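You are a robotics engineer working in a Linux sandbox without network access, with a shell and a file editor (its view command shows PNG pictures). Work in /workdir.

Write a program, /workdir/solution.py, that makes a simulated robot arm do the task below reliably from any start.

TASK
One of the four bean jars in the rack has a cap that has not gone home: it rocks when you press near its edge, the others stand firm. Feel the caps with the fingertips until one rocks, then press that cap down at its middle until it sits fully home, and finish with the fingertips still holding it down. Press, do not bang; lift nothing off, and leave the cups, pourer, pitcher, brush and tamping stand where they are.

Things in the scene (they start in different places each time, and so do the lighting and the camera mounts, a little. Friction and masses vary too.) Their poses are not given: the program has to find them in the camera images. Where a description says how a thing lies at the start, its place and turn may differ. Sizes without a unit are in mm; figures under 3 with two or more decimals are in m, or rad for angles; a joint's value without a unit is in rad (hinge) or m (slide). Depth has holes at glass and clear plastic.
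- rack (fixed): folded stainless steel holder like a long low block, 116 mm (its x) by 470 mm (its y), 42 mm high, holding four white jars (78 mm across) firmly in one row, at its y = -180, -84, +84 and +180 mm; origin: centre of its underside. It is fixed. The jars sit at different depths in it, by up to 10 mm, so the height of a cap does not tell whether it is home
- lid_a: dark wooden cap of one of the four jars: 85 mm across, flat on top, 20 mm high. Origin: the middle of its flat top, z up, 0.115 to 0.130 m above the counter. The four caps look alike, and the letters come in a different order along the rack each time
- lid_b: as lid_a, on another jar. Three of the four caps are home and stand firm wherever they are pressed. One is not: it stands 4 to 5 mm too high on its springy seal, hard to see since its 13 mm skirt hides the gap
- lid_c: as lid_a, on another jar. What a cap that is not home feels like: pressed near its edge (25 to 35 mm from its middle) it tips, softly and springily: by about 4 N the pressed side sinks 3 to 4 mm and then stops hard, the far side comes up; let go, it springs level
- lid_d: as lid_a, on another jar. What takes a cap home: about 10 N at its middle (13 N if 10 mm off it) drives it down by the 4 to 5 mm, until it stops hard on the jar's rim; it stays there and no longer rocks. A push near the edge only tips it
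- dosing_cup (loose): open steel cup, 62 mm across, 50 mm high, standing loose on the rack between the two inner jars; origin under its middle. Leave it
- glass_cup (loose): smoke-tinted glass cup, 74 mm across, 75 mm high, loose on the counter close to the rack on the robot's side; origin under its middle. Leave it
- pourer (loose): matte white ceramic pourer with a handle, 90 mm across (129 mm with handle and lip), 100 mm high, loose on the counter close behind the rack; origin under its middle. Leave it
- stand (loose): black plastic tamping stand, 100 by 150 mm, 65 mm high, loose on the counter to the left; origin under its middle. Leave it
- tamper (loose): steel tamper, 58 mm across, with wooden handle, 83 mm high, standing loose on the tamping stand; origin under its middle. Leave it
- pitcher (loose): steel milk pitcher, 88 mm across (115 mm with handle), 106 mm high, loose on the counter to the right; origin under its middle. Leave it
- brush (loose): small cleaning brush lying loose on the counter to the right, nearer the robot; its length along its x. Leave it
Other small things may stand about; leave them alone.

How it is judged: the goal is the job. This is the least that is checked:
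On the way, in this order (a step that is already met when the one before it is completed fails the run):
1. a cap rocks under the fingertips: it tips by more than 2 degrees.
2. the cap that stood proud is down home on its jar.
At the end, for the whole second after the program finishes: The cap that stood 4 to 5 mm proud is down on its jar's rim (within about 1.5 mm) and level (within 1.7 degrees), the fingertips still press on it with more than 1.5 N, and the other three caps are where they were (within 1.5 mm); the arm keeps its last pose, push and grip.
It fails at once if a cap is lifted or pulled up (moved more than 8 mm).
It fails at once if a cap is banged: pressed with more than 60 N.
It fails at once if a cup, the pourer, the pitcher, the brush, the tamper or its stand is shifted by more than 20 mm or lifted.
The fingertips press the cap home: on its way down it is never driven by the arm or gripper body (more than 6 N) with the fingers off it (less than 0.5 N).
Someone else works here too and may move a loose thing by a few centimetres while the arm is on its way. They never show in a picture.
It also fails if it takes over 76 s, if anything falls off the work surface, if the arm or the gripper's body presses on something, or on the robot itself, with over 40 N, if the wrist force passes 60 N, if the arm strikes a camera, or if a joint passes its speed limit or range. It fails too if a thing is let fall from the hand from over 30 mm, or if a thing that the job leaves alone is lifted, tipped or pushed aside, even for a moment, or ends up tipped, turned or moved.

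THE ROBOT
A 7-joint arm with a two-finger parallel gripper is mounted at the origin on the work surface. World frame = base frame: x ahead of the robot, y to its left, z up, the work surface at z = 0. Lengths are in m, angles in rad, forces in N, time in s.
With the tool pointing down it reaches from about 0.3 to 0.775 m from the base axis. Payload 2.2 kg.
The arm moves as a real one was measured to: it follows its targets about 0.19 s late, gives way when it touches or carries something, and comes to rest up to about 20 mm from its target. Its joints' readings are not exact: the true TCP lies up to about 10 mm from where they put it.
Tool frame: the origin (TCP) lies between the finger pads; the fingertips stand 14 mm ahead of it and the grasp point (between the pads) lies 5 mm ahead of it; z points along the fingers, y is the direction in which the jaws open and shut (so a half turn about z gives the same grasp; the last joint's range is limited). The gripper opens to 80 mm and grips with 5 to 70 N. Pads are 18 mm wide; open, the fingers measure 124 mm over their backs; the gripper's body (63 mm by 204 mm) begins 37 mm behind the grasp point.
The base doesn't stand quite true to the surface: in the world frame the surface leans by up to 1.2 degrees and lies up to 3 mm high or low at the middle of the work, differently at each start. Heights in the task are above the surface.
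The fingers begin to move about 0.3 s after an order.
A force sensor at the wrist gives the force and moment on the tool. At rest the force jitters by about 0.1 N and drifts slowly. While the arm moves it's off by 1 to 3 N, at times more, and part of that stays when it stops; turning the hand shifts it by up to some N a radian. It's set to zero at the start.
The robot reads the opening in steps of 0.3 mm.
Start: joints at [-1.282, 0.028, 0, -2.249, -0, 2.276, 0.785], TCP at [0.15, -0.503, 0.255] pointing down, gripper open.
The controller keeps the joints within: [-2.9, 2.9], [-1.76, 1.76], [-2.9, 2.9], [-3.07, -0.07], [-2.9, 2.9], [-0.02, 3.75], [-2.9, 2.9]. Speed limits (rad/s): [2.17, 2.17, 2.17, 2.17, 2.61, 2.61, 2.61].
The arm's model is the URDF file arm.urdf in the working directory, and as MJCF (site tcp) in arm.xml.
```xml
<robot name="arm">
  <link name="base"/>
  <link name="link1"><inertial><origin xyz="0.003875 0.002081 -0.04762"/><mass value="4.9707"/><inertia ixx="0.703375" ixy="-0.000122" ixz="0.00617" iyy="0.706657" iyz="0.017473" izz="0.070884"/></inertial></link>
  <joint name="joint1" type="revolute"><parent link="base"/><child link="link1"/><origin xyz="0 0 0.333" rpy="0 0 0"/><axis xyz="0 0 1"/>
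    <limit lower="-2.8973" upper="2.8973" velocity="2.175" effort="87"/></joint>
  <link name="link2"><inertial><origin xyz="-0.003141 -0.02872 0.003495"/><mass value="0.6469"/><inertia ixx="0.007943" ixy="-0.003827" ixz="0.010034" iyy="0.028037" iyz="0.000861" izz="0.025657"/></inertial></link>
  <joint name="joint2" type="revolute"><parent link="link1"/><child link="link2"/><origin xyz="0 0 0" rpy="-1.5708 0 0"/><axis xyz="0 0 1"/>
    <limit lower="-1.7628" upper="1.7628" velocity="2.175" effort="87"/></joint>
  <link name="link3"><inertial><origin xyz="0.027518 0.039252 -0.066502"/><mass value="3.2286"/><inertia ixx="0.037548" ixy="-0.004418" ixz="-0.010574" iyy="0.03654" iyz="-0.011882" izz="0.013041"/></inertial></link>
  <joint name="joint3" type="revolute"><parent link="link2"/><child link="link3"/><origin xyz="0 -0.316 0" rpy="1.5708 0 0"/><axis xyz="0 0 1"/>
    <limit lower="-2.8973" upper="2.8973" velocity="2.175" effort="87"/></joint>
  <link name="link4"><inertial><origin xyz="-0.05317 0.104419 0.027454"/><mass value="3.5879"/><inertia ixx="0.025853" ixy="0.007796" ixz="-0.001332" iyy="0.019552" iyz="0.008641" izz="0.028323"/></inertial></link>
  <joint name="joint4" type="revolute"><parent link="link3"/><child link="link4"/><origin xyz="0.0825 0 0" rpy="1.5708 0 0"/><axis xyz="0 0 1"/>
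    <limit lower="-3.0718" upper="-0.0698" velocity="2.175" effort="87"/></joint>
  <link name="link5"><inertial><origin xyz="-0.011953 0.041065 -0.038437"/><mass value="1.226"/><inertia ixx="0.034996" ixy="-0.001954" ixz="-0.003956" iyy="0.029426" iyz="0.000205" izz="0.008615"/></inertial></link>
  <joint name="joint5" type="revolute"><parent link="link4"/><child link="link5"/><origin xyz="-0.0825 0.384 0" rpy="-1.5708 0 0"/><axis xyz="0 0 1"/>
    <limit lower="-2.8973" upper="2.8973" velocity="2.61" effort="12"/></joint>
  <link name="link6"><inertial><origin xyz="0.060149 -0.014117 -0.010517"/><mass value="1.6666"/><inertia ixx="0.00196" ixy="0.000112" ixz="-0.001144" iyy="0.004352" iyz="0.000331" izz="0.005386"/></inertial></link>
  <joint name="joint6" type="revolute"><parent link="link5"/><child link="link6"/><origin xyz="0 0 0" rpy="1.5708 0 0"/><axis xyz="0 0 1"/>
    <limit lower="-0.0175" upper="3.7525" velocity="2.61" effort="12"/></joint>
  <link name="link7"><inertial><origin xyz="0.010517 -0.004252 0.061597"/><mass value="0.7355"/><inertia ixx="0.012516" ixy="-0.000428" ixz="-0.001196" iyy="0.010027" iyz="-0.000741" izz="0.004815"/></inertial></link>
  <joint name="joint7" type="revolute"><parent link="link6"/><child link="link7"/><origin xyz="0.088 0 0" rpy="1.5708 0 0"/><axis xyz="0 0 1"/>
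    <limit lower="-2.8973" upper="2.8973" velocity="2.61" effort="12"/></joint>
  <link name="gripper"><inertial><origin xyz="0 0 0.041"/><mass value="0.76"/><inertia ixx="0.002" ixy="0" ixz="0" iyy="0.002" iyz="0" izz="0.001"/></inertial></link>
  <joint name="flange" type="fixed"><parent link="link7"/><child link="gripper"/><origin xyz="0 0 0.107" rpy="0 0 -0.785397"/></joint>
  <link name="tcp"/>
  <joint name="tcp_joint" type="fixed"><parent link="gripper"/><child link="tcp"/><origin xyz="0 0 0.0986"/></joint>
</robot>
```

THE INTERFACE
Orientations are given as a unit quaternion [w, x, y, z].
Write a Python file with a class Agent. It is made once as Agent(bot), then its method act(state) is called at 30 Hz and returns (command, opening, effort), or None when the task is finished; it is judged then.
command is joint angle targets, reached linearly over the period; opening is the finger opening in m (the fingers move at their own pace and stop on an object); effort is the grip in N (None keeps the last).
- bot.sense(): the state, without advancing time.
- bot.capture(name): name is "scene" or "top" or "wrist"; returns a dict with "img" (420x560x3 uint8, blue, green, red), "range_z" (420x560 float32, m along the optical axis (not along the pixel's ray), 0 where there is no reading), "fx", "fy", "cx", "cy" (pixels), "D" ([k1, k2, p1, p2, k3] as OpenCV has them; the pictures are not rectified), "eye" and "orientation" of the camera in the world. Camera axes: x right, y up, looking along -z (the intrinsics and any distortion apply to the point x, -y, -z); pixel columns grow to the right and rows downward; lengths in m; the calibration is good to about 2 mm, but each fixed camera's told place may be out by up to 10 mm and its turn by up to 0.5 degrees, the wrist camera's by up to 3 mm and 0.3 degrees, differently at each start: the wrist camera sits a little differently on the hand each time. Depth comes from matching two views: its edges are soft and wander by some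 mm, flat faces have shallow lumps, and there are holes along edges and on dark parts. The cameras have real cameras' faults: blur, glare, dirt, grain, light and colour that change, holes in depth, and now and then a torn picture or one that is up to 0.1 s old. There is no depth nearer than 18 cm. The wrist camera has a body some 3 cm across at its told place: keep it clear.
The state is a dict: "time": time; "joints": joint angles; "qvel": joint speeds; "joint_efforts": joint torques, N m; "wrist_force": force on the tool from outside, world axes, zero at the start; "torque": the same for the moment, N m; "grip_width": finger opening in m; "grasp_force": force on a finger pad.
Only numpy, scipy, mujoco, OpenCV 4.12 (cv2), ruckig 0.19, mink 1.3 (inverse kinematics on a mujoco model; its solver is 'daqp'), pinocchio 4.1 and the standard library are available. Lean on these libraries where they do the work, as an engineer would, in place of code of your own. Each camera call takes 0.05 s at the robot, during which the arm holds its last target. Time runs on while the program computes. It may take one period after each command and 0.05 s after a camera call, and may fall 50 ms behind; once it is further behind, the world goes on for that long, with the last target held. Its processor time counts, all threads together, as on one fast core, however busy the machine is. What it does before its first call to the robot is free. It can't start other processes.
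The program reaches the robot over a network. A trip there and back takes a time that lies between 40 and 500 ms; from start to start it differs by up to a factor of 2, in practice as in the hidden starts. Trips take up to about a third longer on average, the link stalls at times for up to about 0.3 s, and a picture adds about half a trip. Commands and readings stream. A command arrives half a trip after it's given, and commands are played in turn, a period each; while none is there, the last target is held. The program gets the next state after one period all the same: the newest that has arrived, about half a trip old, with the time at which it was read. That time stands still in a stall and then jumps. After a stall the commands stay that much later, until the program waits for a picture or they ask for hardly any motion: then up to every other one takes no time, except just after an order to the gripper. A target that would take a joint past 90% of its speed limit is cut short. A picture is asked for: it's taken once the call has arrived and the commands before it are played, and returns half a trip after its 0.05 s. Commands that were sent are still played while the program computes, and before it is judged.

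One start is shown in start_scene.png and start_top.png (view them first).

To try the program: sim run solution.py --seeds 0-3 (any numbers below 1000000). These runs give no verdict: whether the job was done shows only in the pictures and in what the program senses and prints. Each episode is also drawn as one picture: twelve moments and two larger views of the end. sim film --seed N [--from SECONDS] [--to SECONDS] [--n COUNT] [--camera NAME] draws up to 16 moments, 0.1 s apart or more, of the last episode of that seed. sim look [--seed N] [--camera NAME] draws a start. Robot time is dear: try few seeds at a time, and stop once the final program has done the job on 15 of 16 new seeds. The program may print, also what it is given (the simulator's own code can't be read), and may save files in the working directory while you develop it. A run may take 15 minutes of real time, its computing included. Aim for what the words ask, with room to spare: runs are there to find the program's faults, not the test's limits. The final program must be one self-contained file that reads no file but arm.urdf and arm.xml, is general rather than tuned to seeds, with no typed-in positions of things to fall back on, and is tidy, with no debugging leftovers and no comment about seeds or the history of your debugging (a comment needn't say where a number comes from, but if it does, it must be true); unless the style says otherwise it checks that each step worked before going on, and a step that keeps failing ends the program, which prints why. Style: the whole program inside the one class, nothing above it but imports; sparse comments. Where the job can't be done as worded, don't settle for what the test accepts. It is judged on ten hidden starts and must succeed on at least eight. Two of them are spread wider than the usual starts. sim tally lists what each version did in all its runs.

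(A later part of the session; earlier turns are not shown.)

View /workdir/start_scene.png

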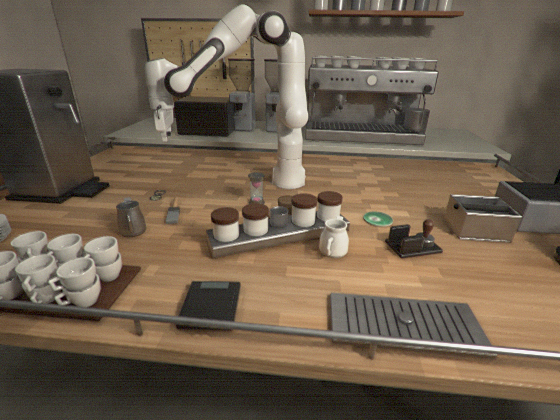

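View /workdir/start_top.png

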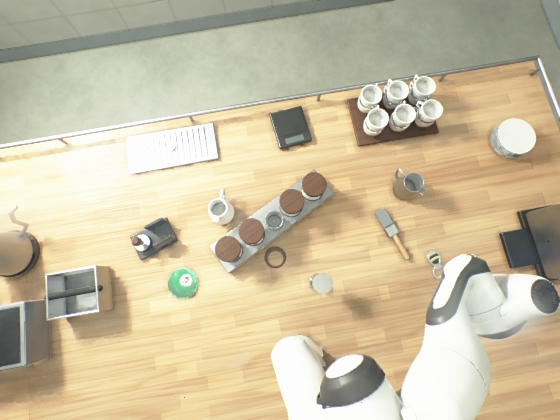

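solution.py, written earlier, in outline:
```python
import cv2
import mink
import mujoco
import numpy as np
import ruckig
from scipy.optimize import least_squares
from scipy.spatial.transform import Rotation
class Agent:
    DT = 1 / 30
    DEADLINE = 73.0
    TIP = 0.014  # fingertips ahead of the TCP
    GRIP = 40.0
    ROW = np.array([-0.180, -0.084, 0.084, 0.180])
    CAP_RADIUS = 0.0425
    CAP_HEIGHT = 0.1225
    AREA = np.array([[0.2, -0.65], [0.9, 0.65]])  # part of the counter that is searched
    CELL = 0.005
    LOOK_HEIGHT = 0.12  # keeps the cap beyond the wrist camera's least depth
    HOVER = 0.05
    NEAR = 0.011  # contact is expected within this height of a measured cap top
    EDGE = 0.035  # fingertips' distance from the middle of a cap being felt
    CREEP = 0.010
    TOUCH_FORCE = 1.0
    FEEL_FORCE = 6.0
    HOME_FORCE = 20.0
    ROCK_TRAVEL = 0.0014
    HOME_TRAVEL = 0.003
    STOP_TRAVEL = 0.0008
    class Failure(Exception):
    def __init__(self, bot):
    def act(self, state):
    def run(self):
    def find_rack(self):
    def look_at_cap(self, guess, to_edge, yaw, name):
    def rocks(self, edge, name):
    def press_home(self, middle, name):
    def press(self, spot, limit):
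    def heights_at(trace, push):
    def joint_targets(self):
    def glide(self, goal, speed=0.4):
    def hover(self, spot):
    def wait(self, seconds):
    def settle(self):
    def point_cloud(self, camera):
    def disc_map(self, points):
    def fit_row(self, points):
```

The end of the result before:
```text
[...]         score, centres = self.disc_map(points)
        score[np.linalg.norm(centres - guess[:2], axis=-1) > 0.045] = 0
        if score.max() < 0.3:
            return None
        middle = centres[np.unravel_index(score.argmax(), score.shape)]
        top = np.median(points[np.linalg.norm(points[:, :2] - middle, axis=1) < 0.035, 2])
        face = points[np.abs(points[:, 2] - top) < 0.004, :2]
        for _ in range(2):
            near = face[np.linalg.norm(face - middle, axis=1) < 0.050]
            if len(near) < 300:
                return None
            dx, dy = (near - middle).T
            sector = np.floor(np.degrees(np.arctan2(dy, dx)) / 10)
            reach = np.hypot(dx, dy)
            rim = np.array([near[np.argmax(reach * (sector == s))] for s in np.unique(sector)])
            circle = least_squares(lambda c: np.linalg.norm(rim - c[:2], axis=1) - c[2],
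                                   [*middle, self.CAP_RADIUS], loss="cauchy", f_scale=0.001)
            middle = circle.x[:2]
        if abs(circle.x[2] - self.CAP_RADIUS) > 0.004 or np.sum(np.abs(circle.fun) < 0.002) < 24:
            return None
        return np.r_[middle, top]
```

```bash
cd /workdir; cat > dev/stress.py <<'E'
import sys;sys.path.insert(0,'.')
import pickle,glob,numpy as np,cv2
from solution import Agent
rng=np.random.default_rng(0)
class B:
    def capture(s,n):return s.c
b=B();A=Agent(b)
def holes(c,share):
    n=cv2.GaussianBlur(rng.normal(size=(420,560)),(0,0),2.);return dict(c,range_z=c['range_z']*(n>=np.quantile(n,share)))
res={}
for f in sorted(glob.glob('data/r_*')):
    log,pics,ps=pickle.load(open(f,'rb'))
    b.c=pics[0][2];caps,yaw=A.fit_row(A.point_cloud(''));print(caps.mean(0).round(3),round(np.degrees(yaw)))
    for sh in (.15,.3,.45):
        b.c=holes(pics[0][2],sh);r=A.fit_row(A.point_cloud(''))
        res.setdefault(('top',sh),[]).append(np.nan if r is None else abs(r[0]-caps).max()*1e3)
    for i,p in enumerate(pics[1:]):
        b.c=p[2];ref=A.fit_cap(A.point_cloud(''),caps[i])
        for sh in (0,.15,.3,.45):
            a=rng.uniform(0,7);b.c=holes(p[2],sh);r=A.fit_cap(A.point_cloud(''),ref+[.038*np.cos(a),.038*np.sin(a),rng.choice([-.02,.02])])
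            res.setdefault(('wrist',sh),[]).append(np.nan if r is None else abs(r-ref).max()*1e3)
for k,v in res.items():print(k,'refused',np.isnan(v).sum(),'/',len(v),'max err mm',np.nanmax(v).round(1))
E
python dev/stress.py
```

```text
[ 0.465 -0.049  0.125] -2
[0.616 0.066 0.119] 1
[0.542 0.04  0.132] -10
[ 0.51  -0.064  0.121] 5
[0.597 0.079 0.118] -4
[0.474 0.066 0.124] -13
[ 0.53  -0.046  0.119] 5
[0.453 0.116 0.123] -4
('top', 0.15) refused 0 / 8 max err mm 0.6
('top', 0.3) refused 0 / 8 max err mm 4.5
('top', 0.45) refused 0 / 8 max err mm 5.3
('wrist', 0) refused 0 / 23 max err mm 0.2
('wrist', 0.15) refused 0 / 23 max err mm 0.2
('wrist', 0.3) refused 0 / 23 max err mm 0.2
('wrist', 0.45) refused 0 / 23 max err mm 0.4
```

```bash
cd /workdir; sim run solution.py --seeds 100-107
```

```text
seed 100: ran (19.5 s, 2.47 s of it while the program computed)
  peaks (forces smoothed over 0.04 s; joint_speed as a share of its limit): {'wrist_N': 22.47, 'joint_speed': 0.34}
  printed:
    The edge of cap 1 gives 3.2 to 3.4 mm.
    The middle of cap 1 sank 5.0 mm under 20 N.
    Done: cap 1 is home and held down.
seed 101: ran (26.49 s, 3.11 s of it while the program computed)
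  peaks (forces smoothed over 0.04 s; joint_speed as a share of its limit): {'wrist_N': 22.85, 'joint_speed': 0.37}
  printed:
    The edge of cap 1 gives 0.3 to 0.4 mm.
    The edge of cap 2 gives 2.9 to 3.1 mm.
    The middle of cap 2 sank 4.7 mm under 20 N.
    Done: cap 2 is home and held down.
seed 102: ran (17.64 s, 1.18 s of it while the program computed)
  peaks (forces smoothed over 0.04 s; joint_speed as a share of its limit): {'wrist_N': 23.21, 'joint_speed': 0.47}
  printed:
    The edge of cap 1 gives 2.7 to 2.8 mm.
    The middle of cap 1 sank 5.0 mm under 20 N.
    Done: cap 1 is home and held down.
seed 103: ran (33.13 s, 2.51 s of it while the program computed)
  peaks (forces smoothed over 0.04 s; joint_speed as a share of its limit): {'wrist_N': 22.8, 'joint_speed': 0.41}
  printed:
    The edge of cap 1 gives 0.4 to 0.5 mm.
    The edge of cap 2 gives 0.2 to 0.4 mm.
    The edge of cap 3 gives 3.4 to 3.7 mm.
    The middle of cap 3 sank 5.2 mm under 20 N.
    Done: cap 3 is home and held down.
seed 104: ran (24.26 s)
  peaks (forces smoothed over 0.04 s; joint_speed as a share of its limit): {'wrist_N': 22.44, 'joint_speed': 0.45}
  printed:
    The edge of cap 1 gives 0.3 to 0.6 mm.
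    The edge of cap 2 gives 3.1 to 3.3 mm.
    The middle of cap 2 sank 5.2 mm under 20 N.
    Done: cap 2 is home and held down.
seed 105: ran (25.37 s)
  peaks (forces smoothed over 0.04 s; joint_speed as a share of its limit): {'wrist_N': 22.66, 'joint_speed': 0.36}
  printed:
    The edge of cap 1 gives 0.3 to 0.6 mm.
    The edge of cap 2 gives 3.3 to 3.5 mm.
    The middle of cap 2 sank 5.3 mm under 20 N.
    Done: cap 2 is home and held down.
seed 106: ran (23.48 s)
  peaks (forces smoothed over 0.04 s; joint_speed as a share of its limit): {'wrist_N': 23.98, 'joint_speed': 0.51}
  printed:
    The edge of cap 1 gives 0.2 to 0.5 mm.
    The edge of cap 2 gives 3.1 to 3.4 mm.
    The middle of cap 2 sank 5.1 mm under 20 N.
    Done: cap 2 is home and held down.
seed 107: ran (37.04 s)
  peaks (forces smoothed over 0.04 s; joint_speed as a share of its limit): {'wrist_N': 22.2, 'joint_speed': 0.47}
  printed:
    The edge of cap 1 gives 0.3 to 0.6 mm.
    The edge of cap 2 gives 0.2 to 0.4 mm.
    The edge of cap 3 gives 0.3 to 0.5 mm.
    The edge of cap 4 gives 3.1 to 3.1 mm.
    The middle of cap 4 sank 5.5 mm under 20 N.
    Done: cap 4 is home and held down.
seed 100 drawn, picture: /workdir/pics/film_22_100.png
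seed 101 drawn, picture: /workdir/pics/film_22_101.png
seed 102 drawn, picture: /workdir/pics/film_22_102.png
seed 103 drawn, picture: /workdir/pics/film_22_103.png
seed 104 drawn, picture: /workdir/pics/film_22_104.png
seed 105 drawn, picture: /workdir/pics/film_22_105.png
seed 106 drawn, picture: /workdir/pics/film_22_106.png
seed 107 drawn, picture: /workdir/pics/film_22_107.png
8 run
```

```bash
cd /workdir; sim run solution.py --seeds 108-115
```

View /workdir/pics/film_22_107.png

```text
seed 108: ran (33.37 s, 3.38 s of it while the program computed)
  peaks (forces smoothed over 0.04 s; joint_speed as a share of its limit): {'wrist_N': 22.1, 'joint_speed': 0.41}
  printed:
    The edge of cap 1 gives 0.2 to 0.5 mm.
    The edge of cap 2 gives 0.3 to 0.6 mm.
    The edge of cap 3 gives 2.9 to 3.1 mm.
    The middle of cap 3 sank 4.8 mm under 20 N.
    Done: cap 3 is home and held down.
seed 109: ran (25.88 s, 2.02 s of it while the program computed)
  peaks (forces smoothed over 0.04 s; joint_speed as a share of its limit): {'wrist_N': 23.22, 'joint_speed': 0.41}
  printed:
    The edge of cap 1 gives 0.3 to 0.5 mm.
    The edge of cap 2 gives 3.1 to 3.3 mm.
    The middle of cap 2 sank 4.9 mm under 20 N.
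    Done: cap 2 is home and held down.
seed 110: ran (43.68 s, 4.17 s of it while the program computed)
  peaks (forces smoothed over 0.04 s; joint_speed as a share of its limit): {'wrist_N': 22.01, 'joint_speed': 0.46}
  printed:
    The edge of cap 1 gives 0.2 to 0.4 mm.
    The edge of cap 2 gives 0.3 to 0.5 mm.
    The edge of cap 3 gives 0.3 to 0.5 mm.
    The edge of cap 4 gives 3.0 to 3.1 mm.
    The middle of cap 4 sank 5.3 mm under 20 N.
    Done: cap 4 is home and held down.
seed 111: ran (39.8 s, 2.69 s of it while the program computed)
  peaks (forces smoothed over 0.04 s; joint_speed as a share of its limit): {'wrist_N': 22.97, 'joint_speed': 0.34}
  printed:
    The edge of cap 1 gives 0.5 to 0.8 mm.
    The edge of cap 2 gives 0.3 to 0.5 mm.
    The edge of cap 3 gives 0.2 to 0.4 mm.
    The edge of cap 4 gives 3.3 to 3.6 mm.
    The middle of cap 4 sank 5.2 mm under 20 N.
    Done: cap 4 is home and held down.
seed 112: ran (31.78 s)
  peaks (forces smoothed over 0.04 s; joint_speed as a share of its limit): {'wrist_N': 23.48, 'joint_speed': 0.54}
  printed:
    The edge of cap 1 gives 0.2 to 0.5 mm.
    The edge of cap 2 gives 0.3 to 0.5 mm.
    The edge of cap 3 gives 2.7 to 2.9 mm.
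    The middle of cap 3 sank 4.9 mm under 20 N.
    Done: cap 3 is home and held down.
seed 113: ran (18.12 s)
  peaks (forces smoothed over 0.04 s; joint_speed as a share of its limit): {'wrist_N': 22.96, 'joint_speed': 0.34}
  printed:
    The edge of cap 1 gives 2.8 to 2.9 mm.
    The middle of cap 1 sank 5.4 mm under 20 N.
    Done: cap 1 is home and held down.
seed 114: ran (24.92 s, 1.36 s of it while the program computed)
  peaks (forces smoothed over 0.04 s; joint_speed as a share of its limit): {'wrist_N': 23.23, 'joint_speed': 0.43}
  printed:
    The edge of cap 1 gives 0.2 to 0.4 mm.
    The edge of cap 2 gives 3.0 to 3.2 mm.
    The middle of cap 2 sank 5.0 mm under 20 N.
    Done: cap 2 is home and held down.
seed 115: ran (24.28 s, 0.3 s of it while the program computed)
  peaks (forces smoothed over 0.04 s; joint_speed as a share of its limit): {'wrist_N': 22.9, 'joint_speed': 0.31}
  printed:
    The edge of cap 1 gives 0.4 to 0.7 mm.
    The edge of cap 2 gives 3.2 to 3.4 mm.
    The middle of cap 2 sank 5.1 mm under 20 N.
    Done: cap 2 is home and held down.
seed 108 drawn, picture: /workdir/pics/film_30_108.png
seed 109 drawn, picture: /workdir/pics/film_30_109.png
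seed 110 drawn, picture: /workdir/pics/film_30_110.png
seed 111 drawn, picture: /workdir/pics/film_30_111.png
seed 112 drawn, picture: /workdir/pics/film_30_112.png
seed 113 drawn, picture: /workdir/pics/film_30_113.png
seed 114 drawn, picture: /workdir/pics/film_30_114.png
seed 115 drawn, picture: /workdir/pics/film_30_115.png
8 run
```

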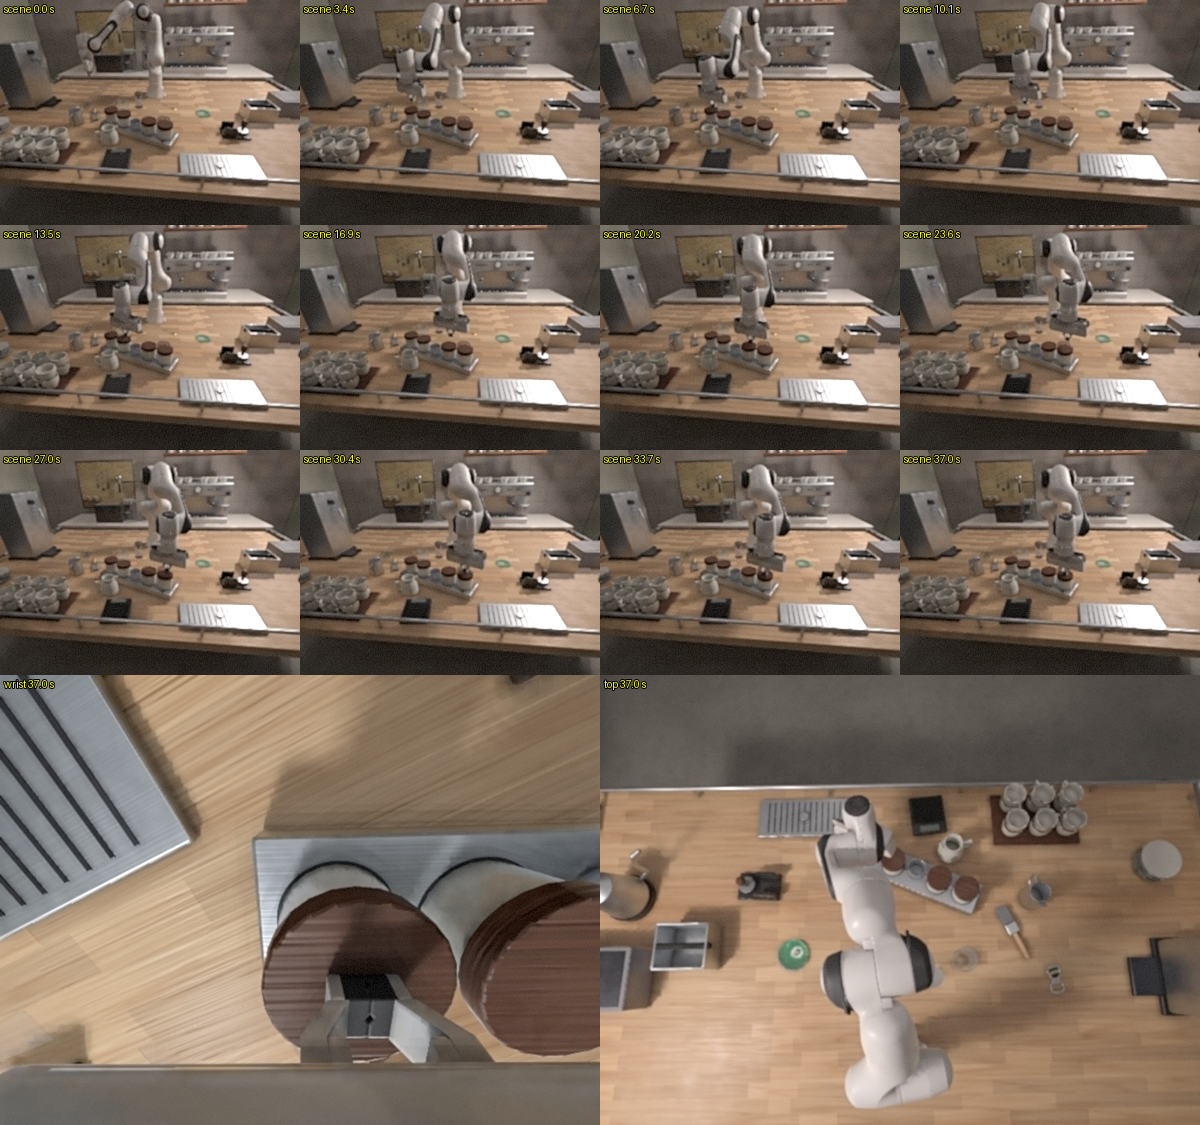

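```bash
cd /workdir; python -c "
import cv2,glob,numpy as np
f=sorted(glob.glob('pics/film_*_1[01][0-9].png'))
im=[cv2.resize(cv2.imread(x)[675:],(660,248),interpolation=cv2.INTER_AREA) for x in f];im+=[0*im[0]]*2
cv2.imwrite('m.png',np.vstack([np.hstack(im[i:i+3]) for i in range(0,18,3)]))"; sim tally
```

View /workdir/m.png

```text
version 1, dev/grab.py: 4 runs, on seeds 0-3; peak wrist force 0 N, highest fall 0 mm, largest shift of a thing to be left alone 0 mm
version 2, dev/explore.py: 2 runs, on seeds 0-1; peak wrist force 13 N, highest fall 0 mm, largest shift of a thing to be left alone 0 mm
version 3, dev/logged.py: 4 runs, on seeds 0-3; peak wrist force 23 N, highest fall 0 mm, largest shift of a thing to be left alone 0 mm
version 4, dev/logged.py: 4 runs, on seeds 4-7; peak wrist force 23 N, highest fall 0 mm, largest shift of a thing to be left alone 0 mm
version 5, solution.py as it stands: 16 runs, on seeds 100-115; peak wrist force 24 N, highest fall 0 mm, largest shift of a thing to be left alone 0 mm
```

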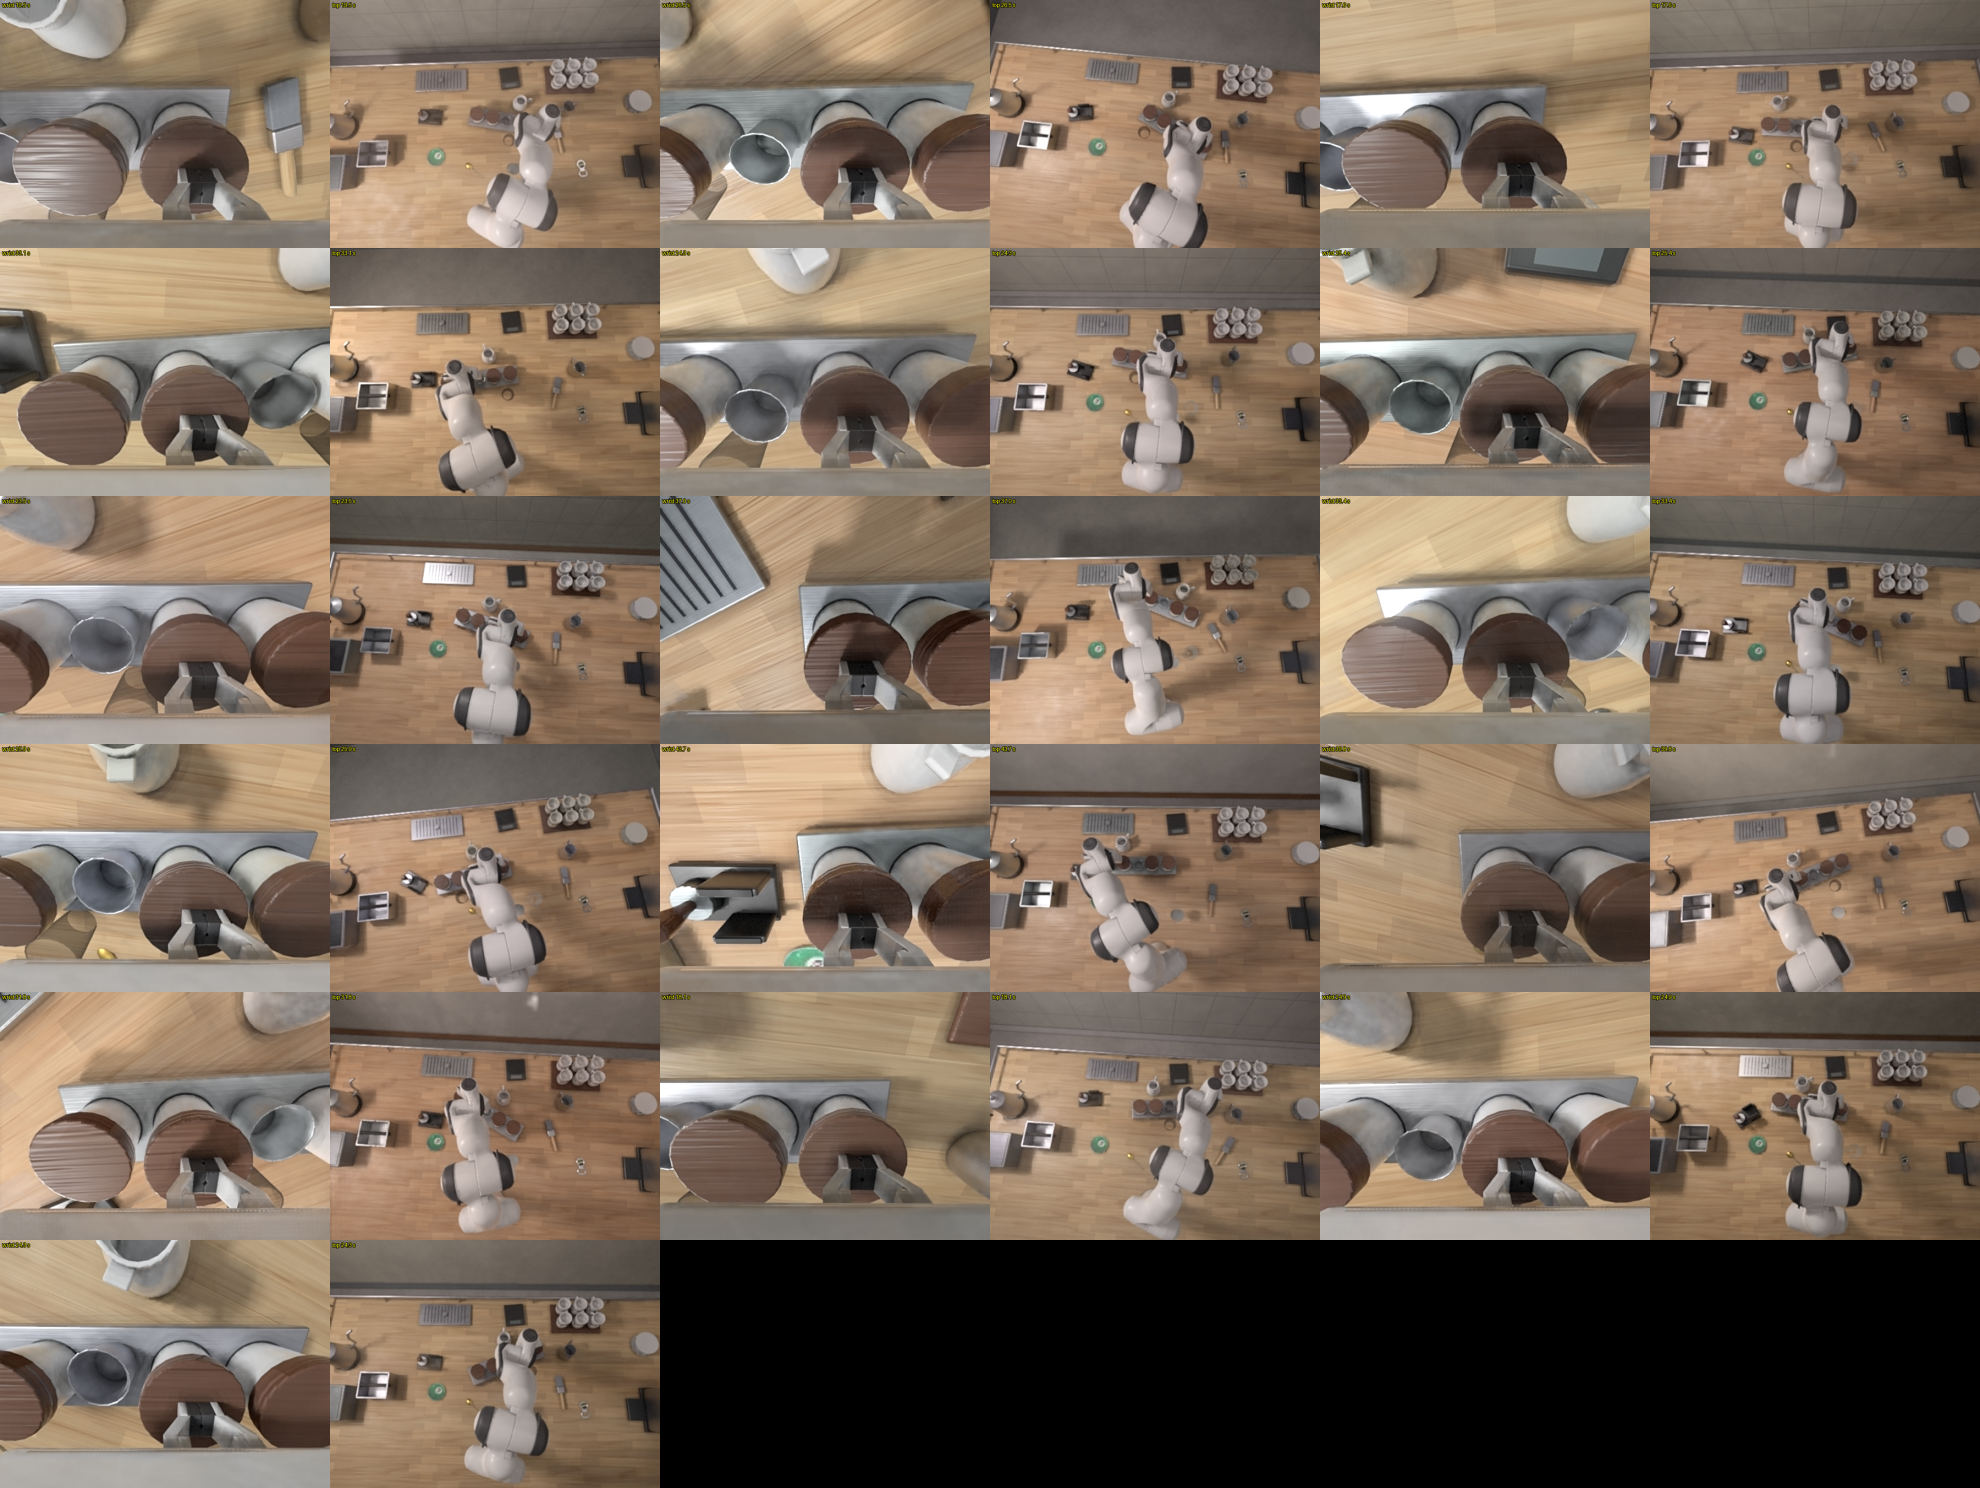

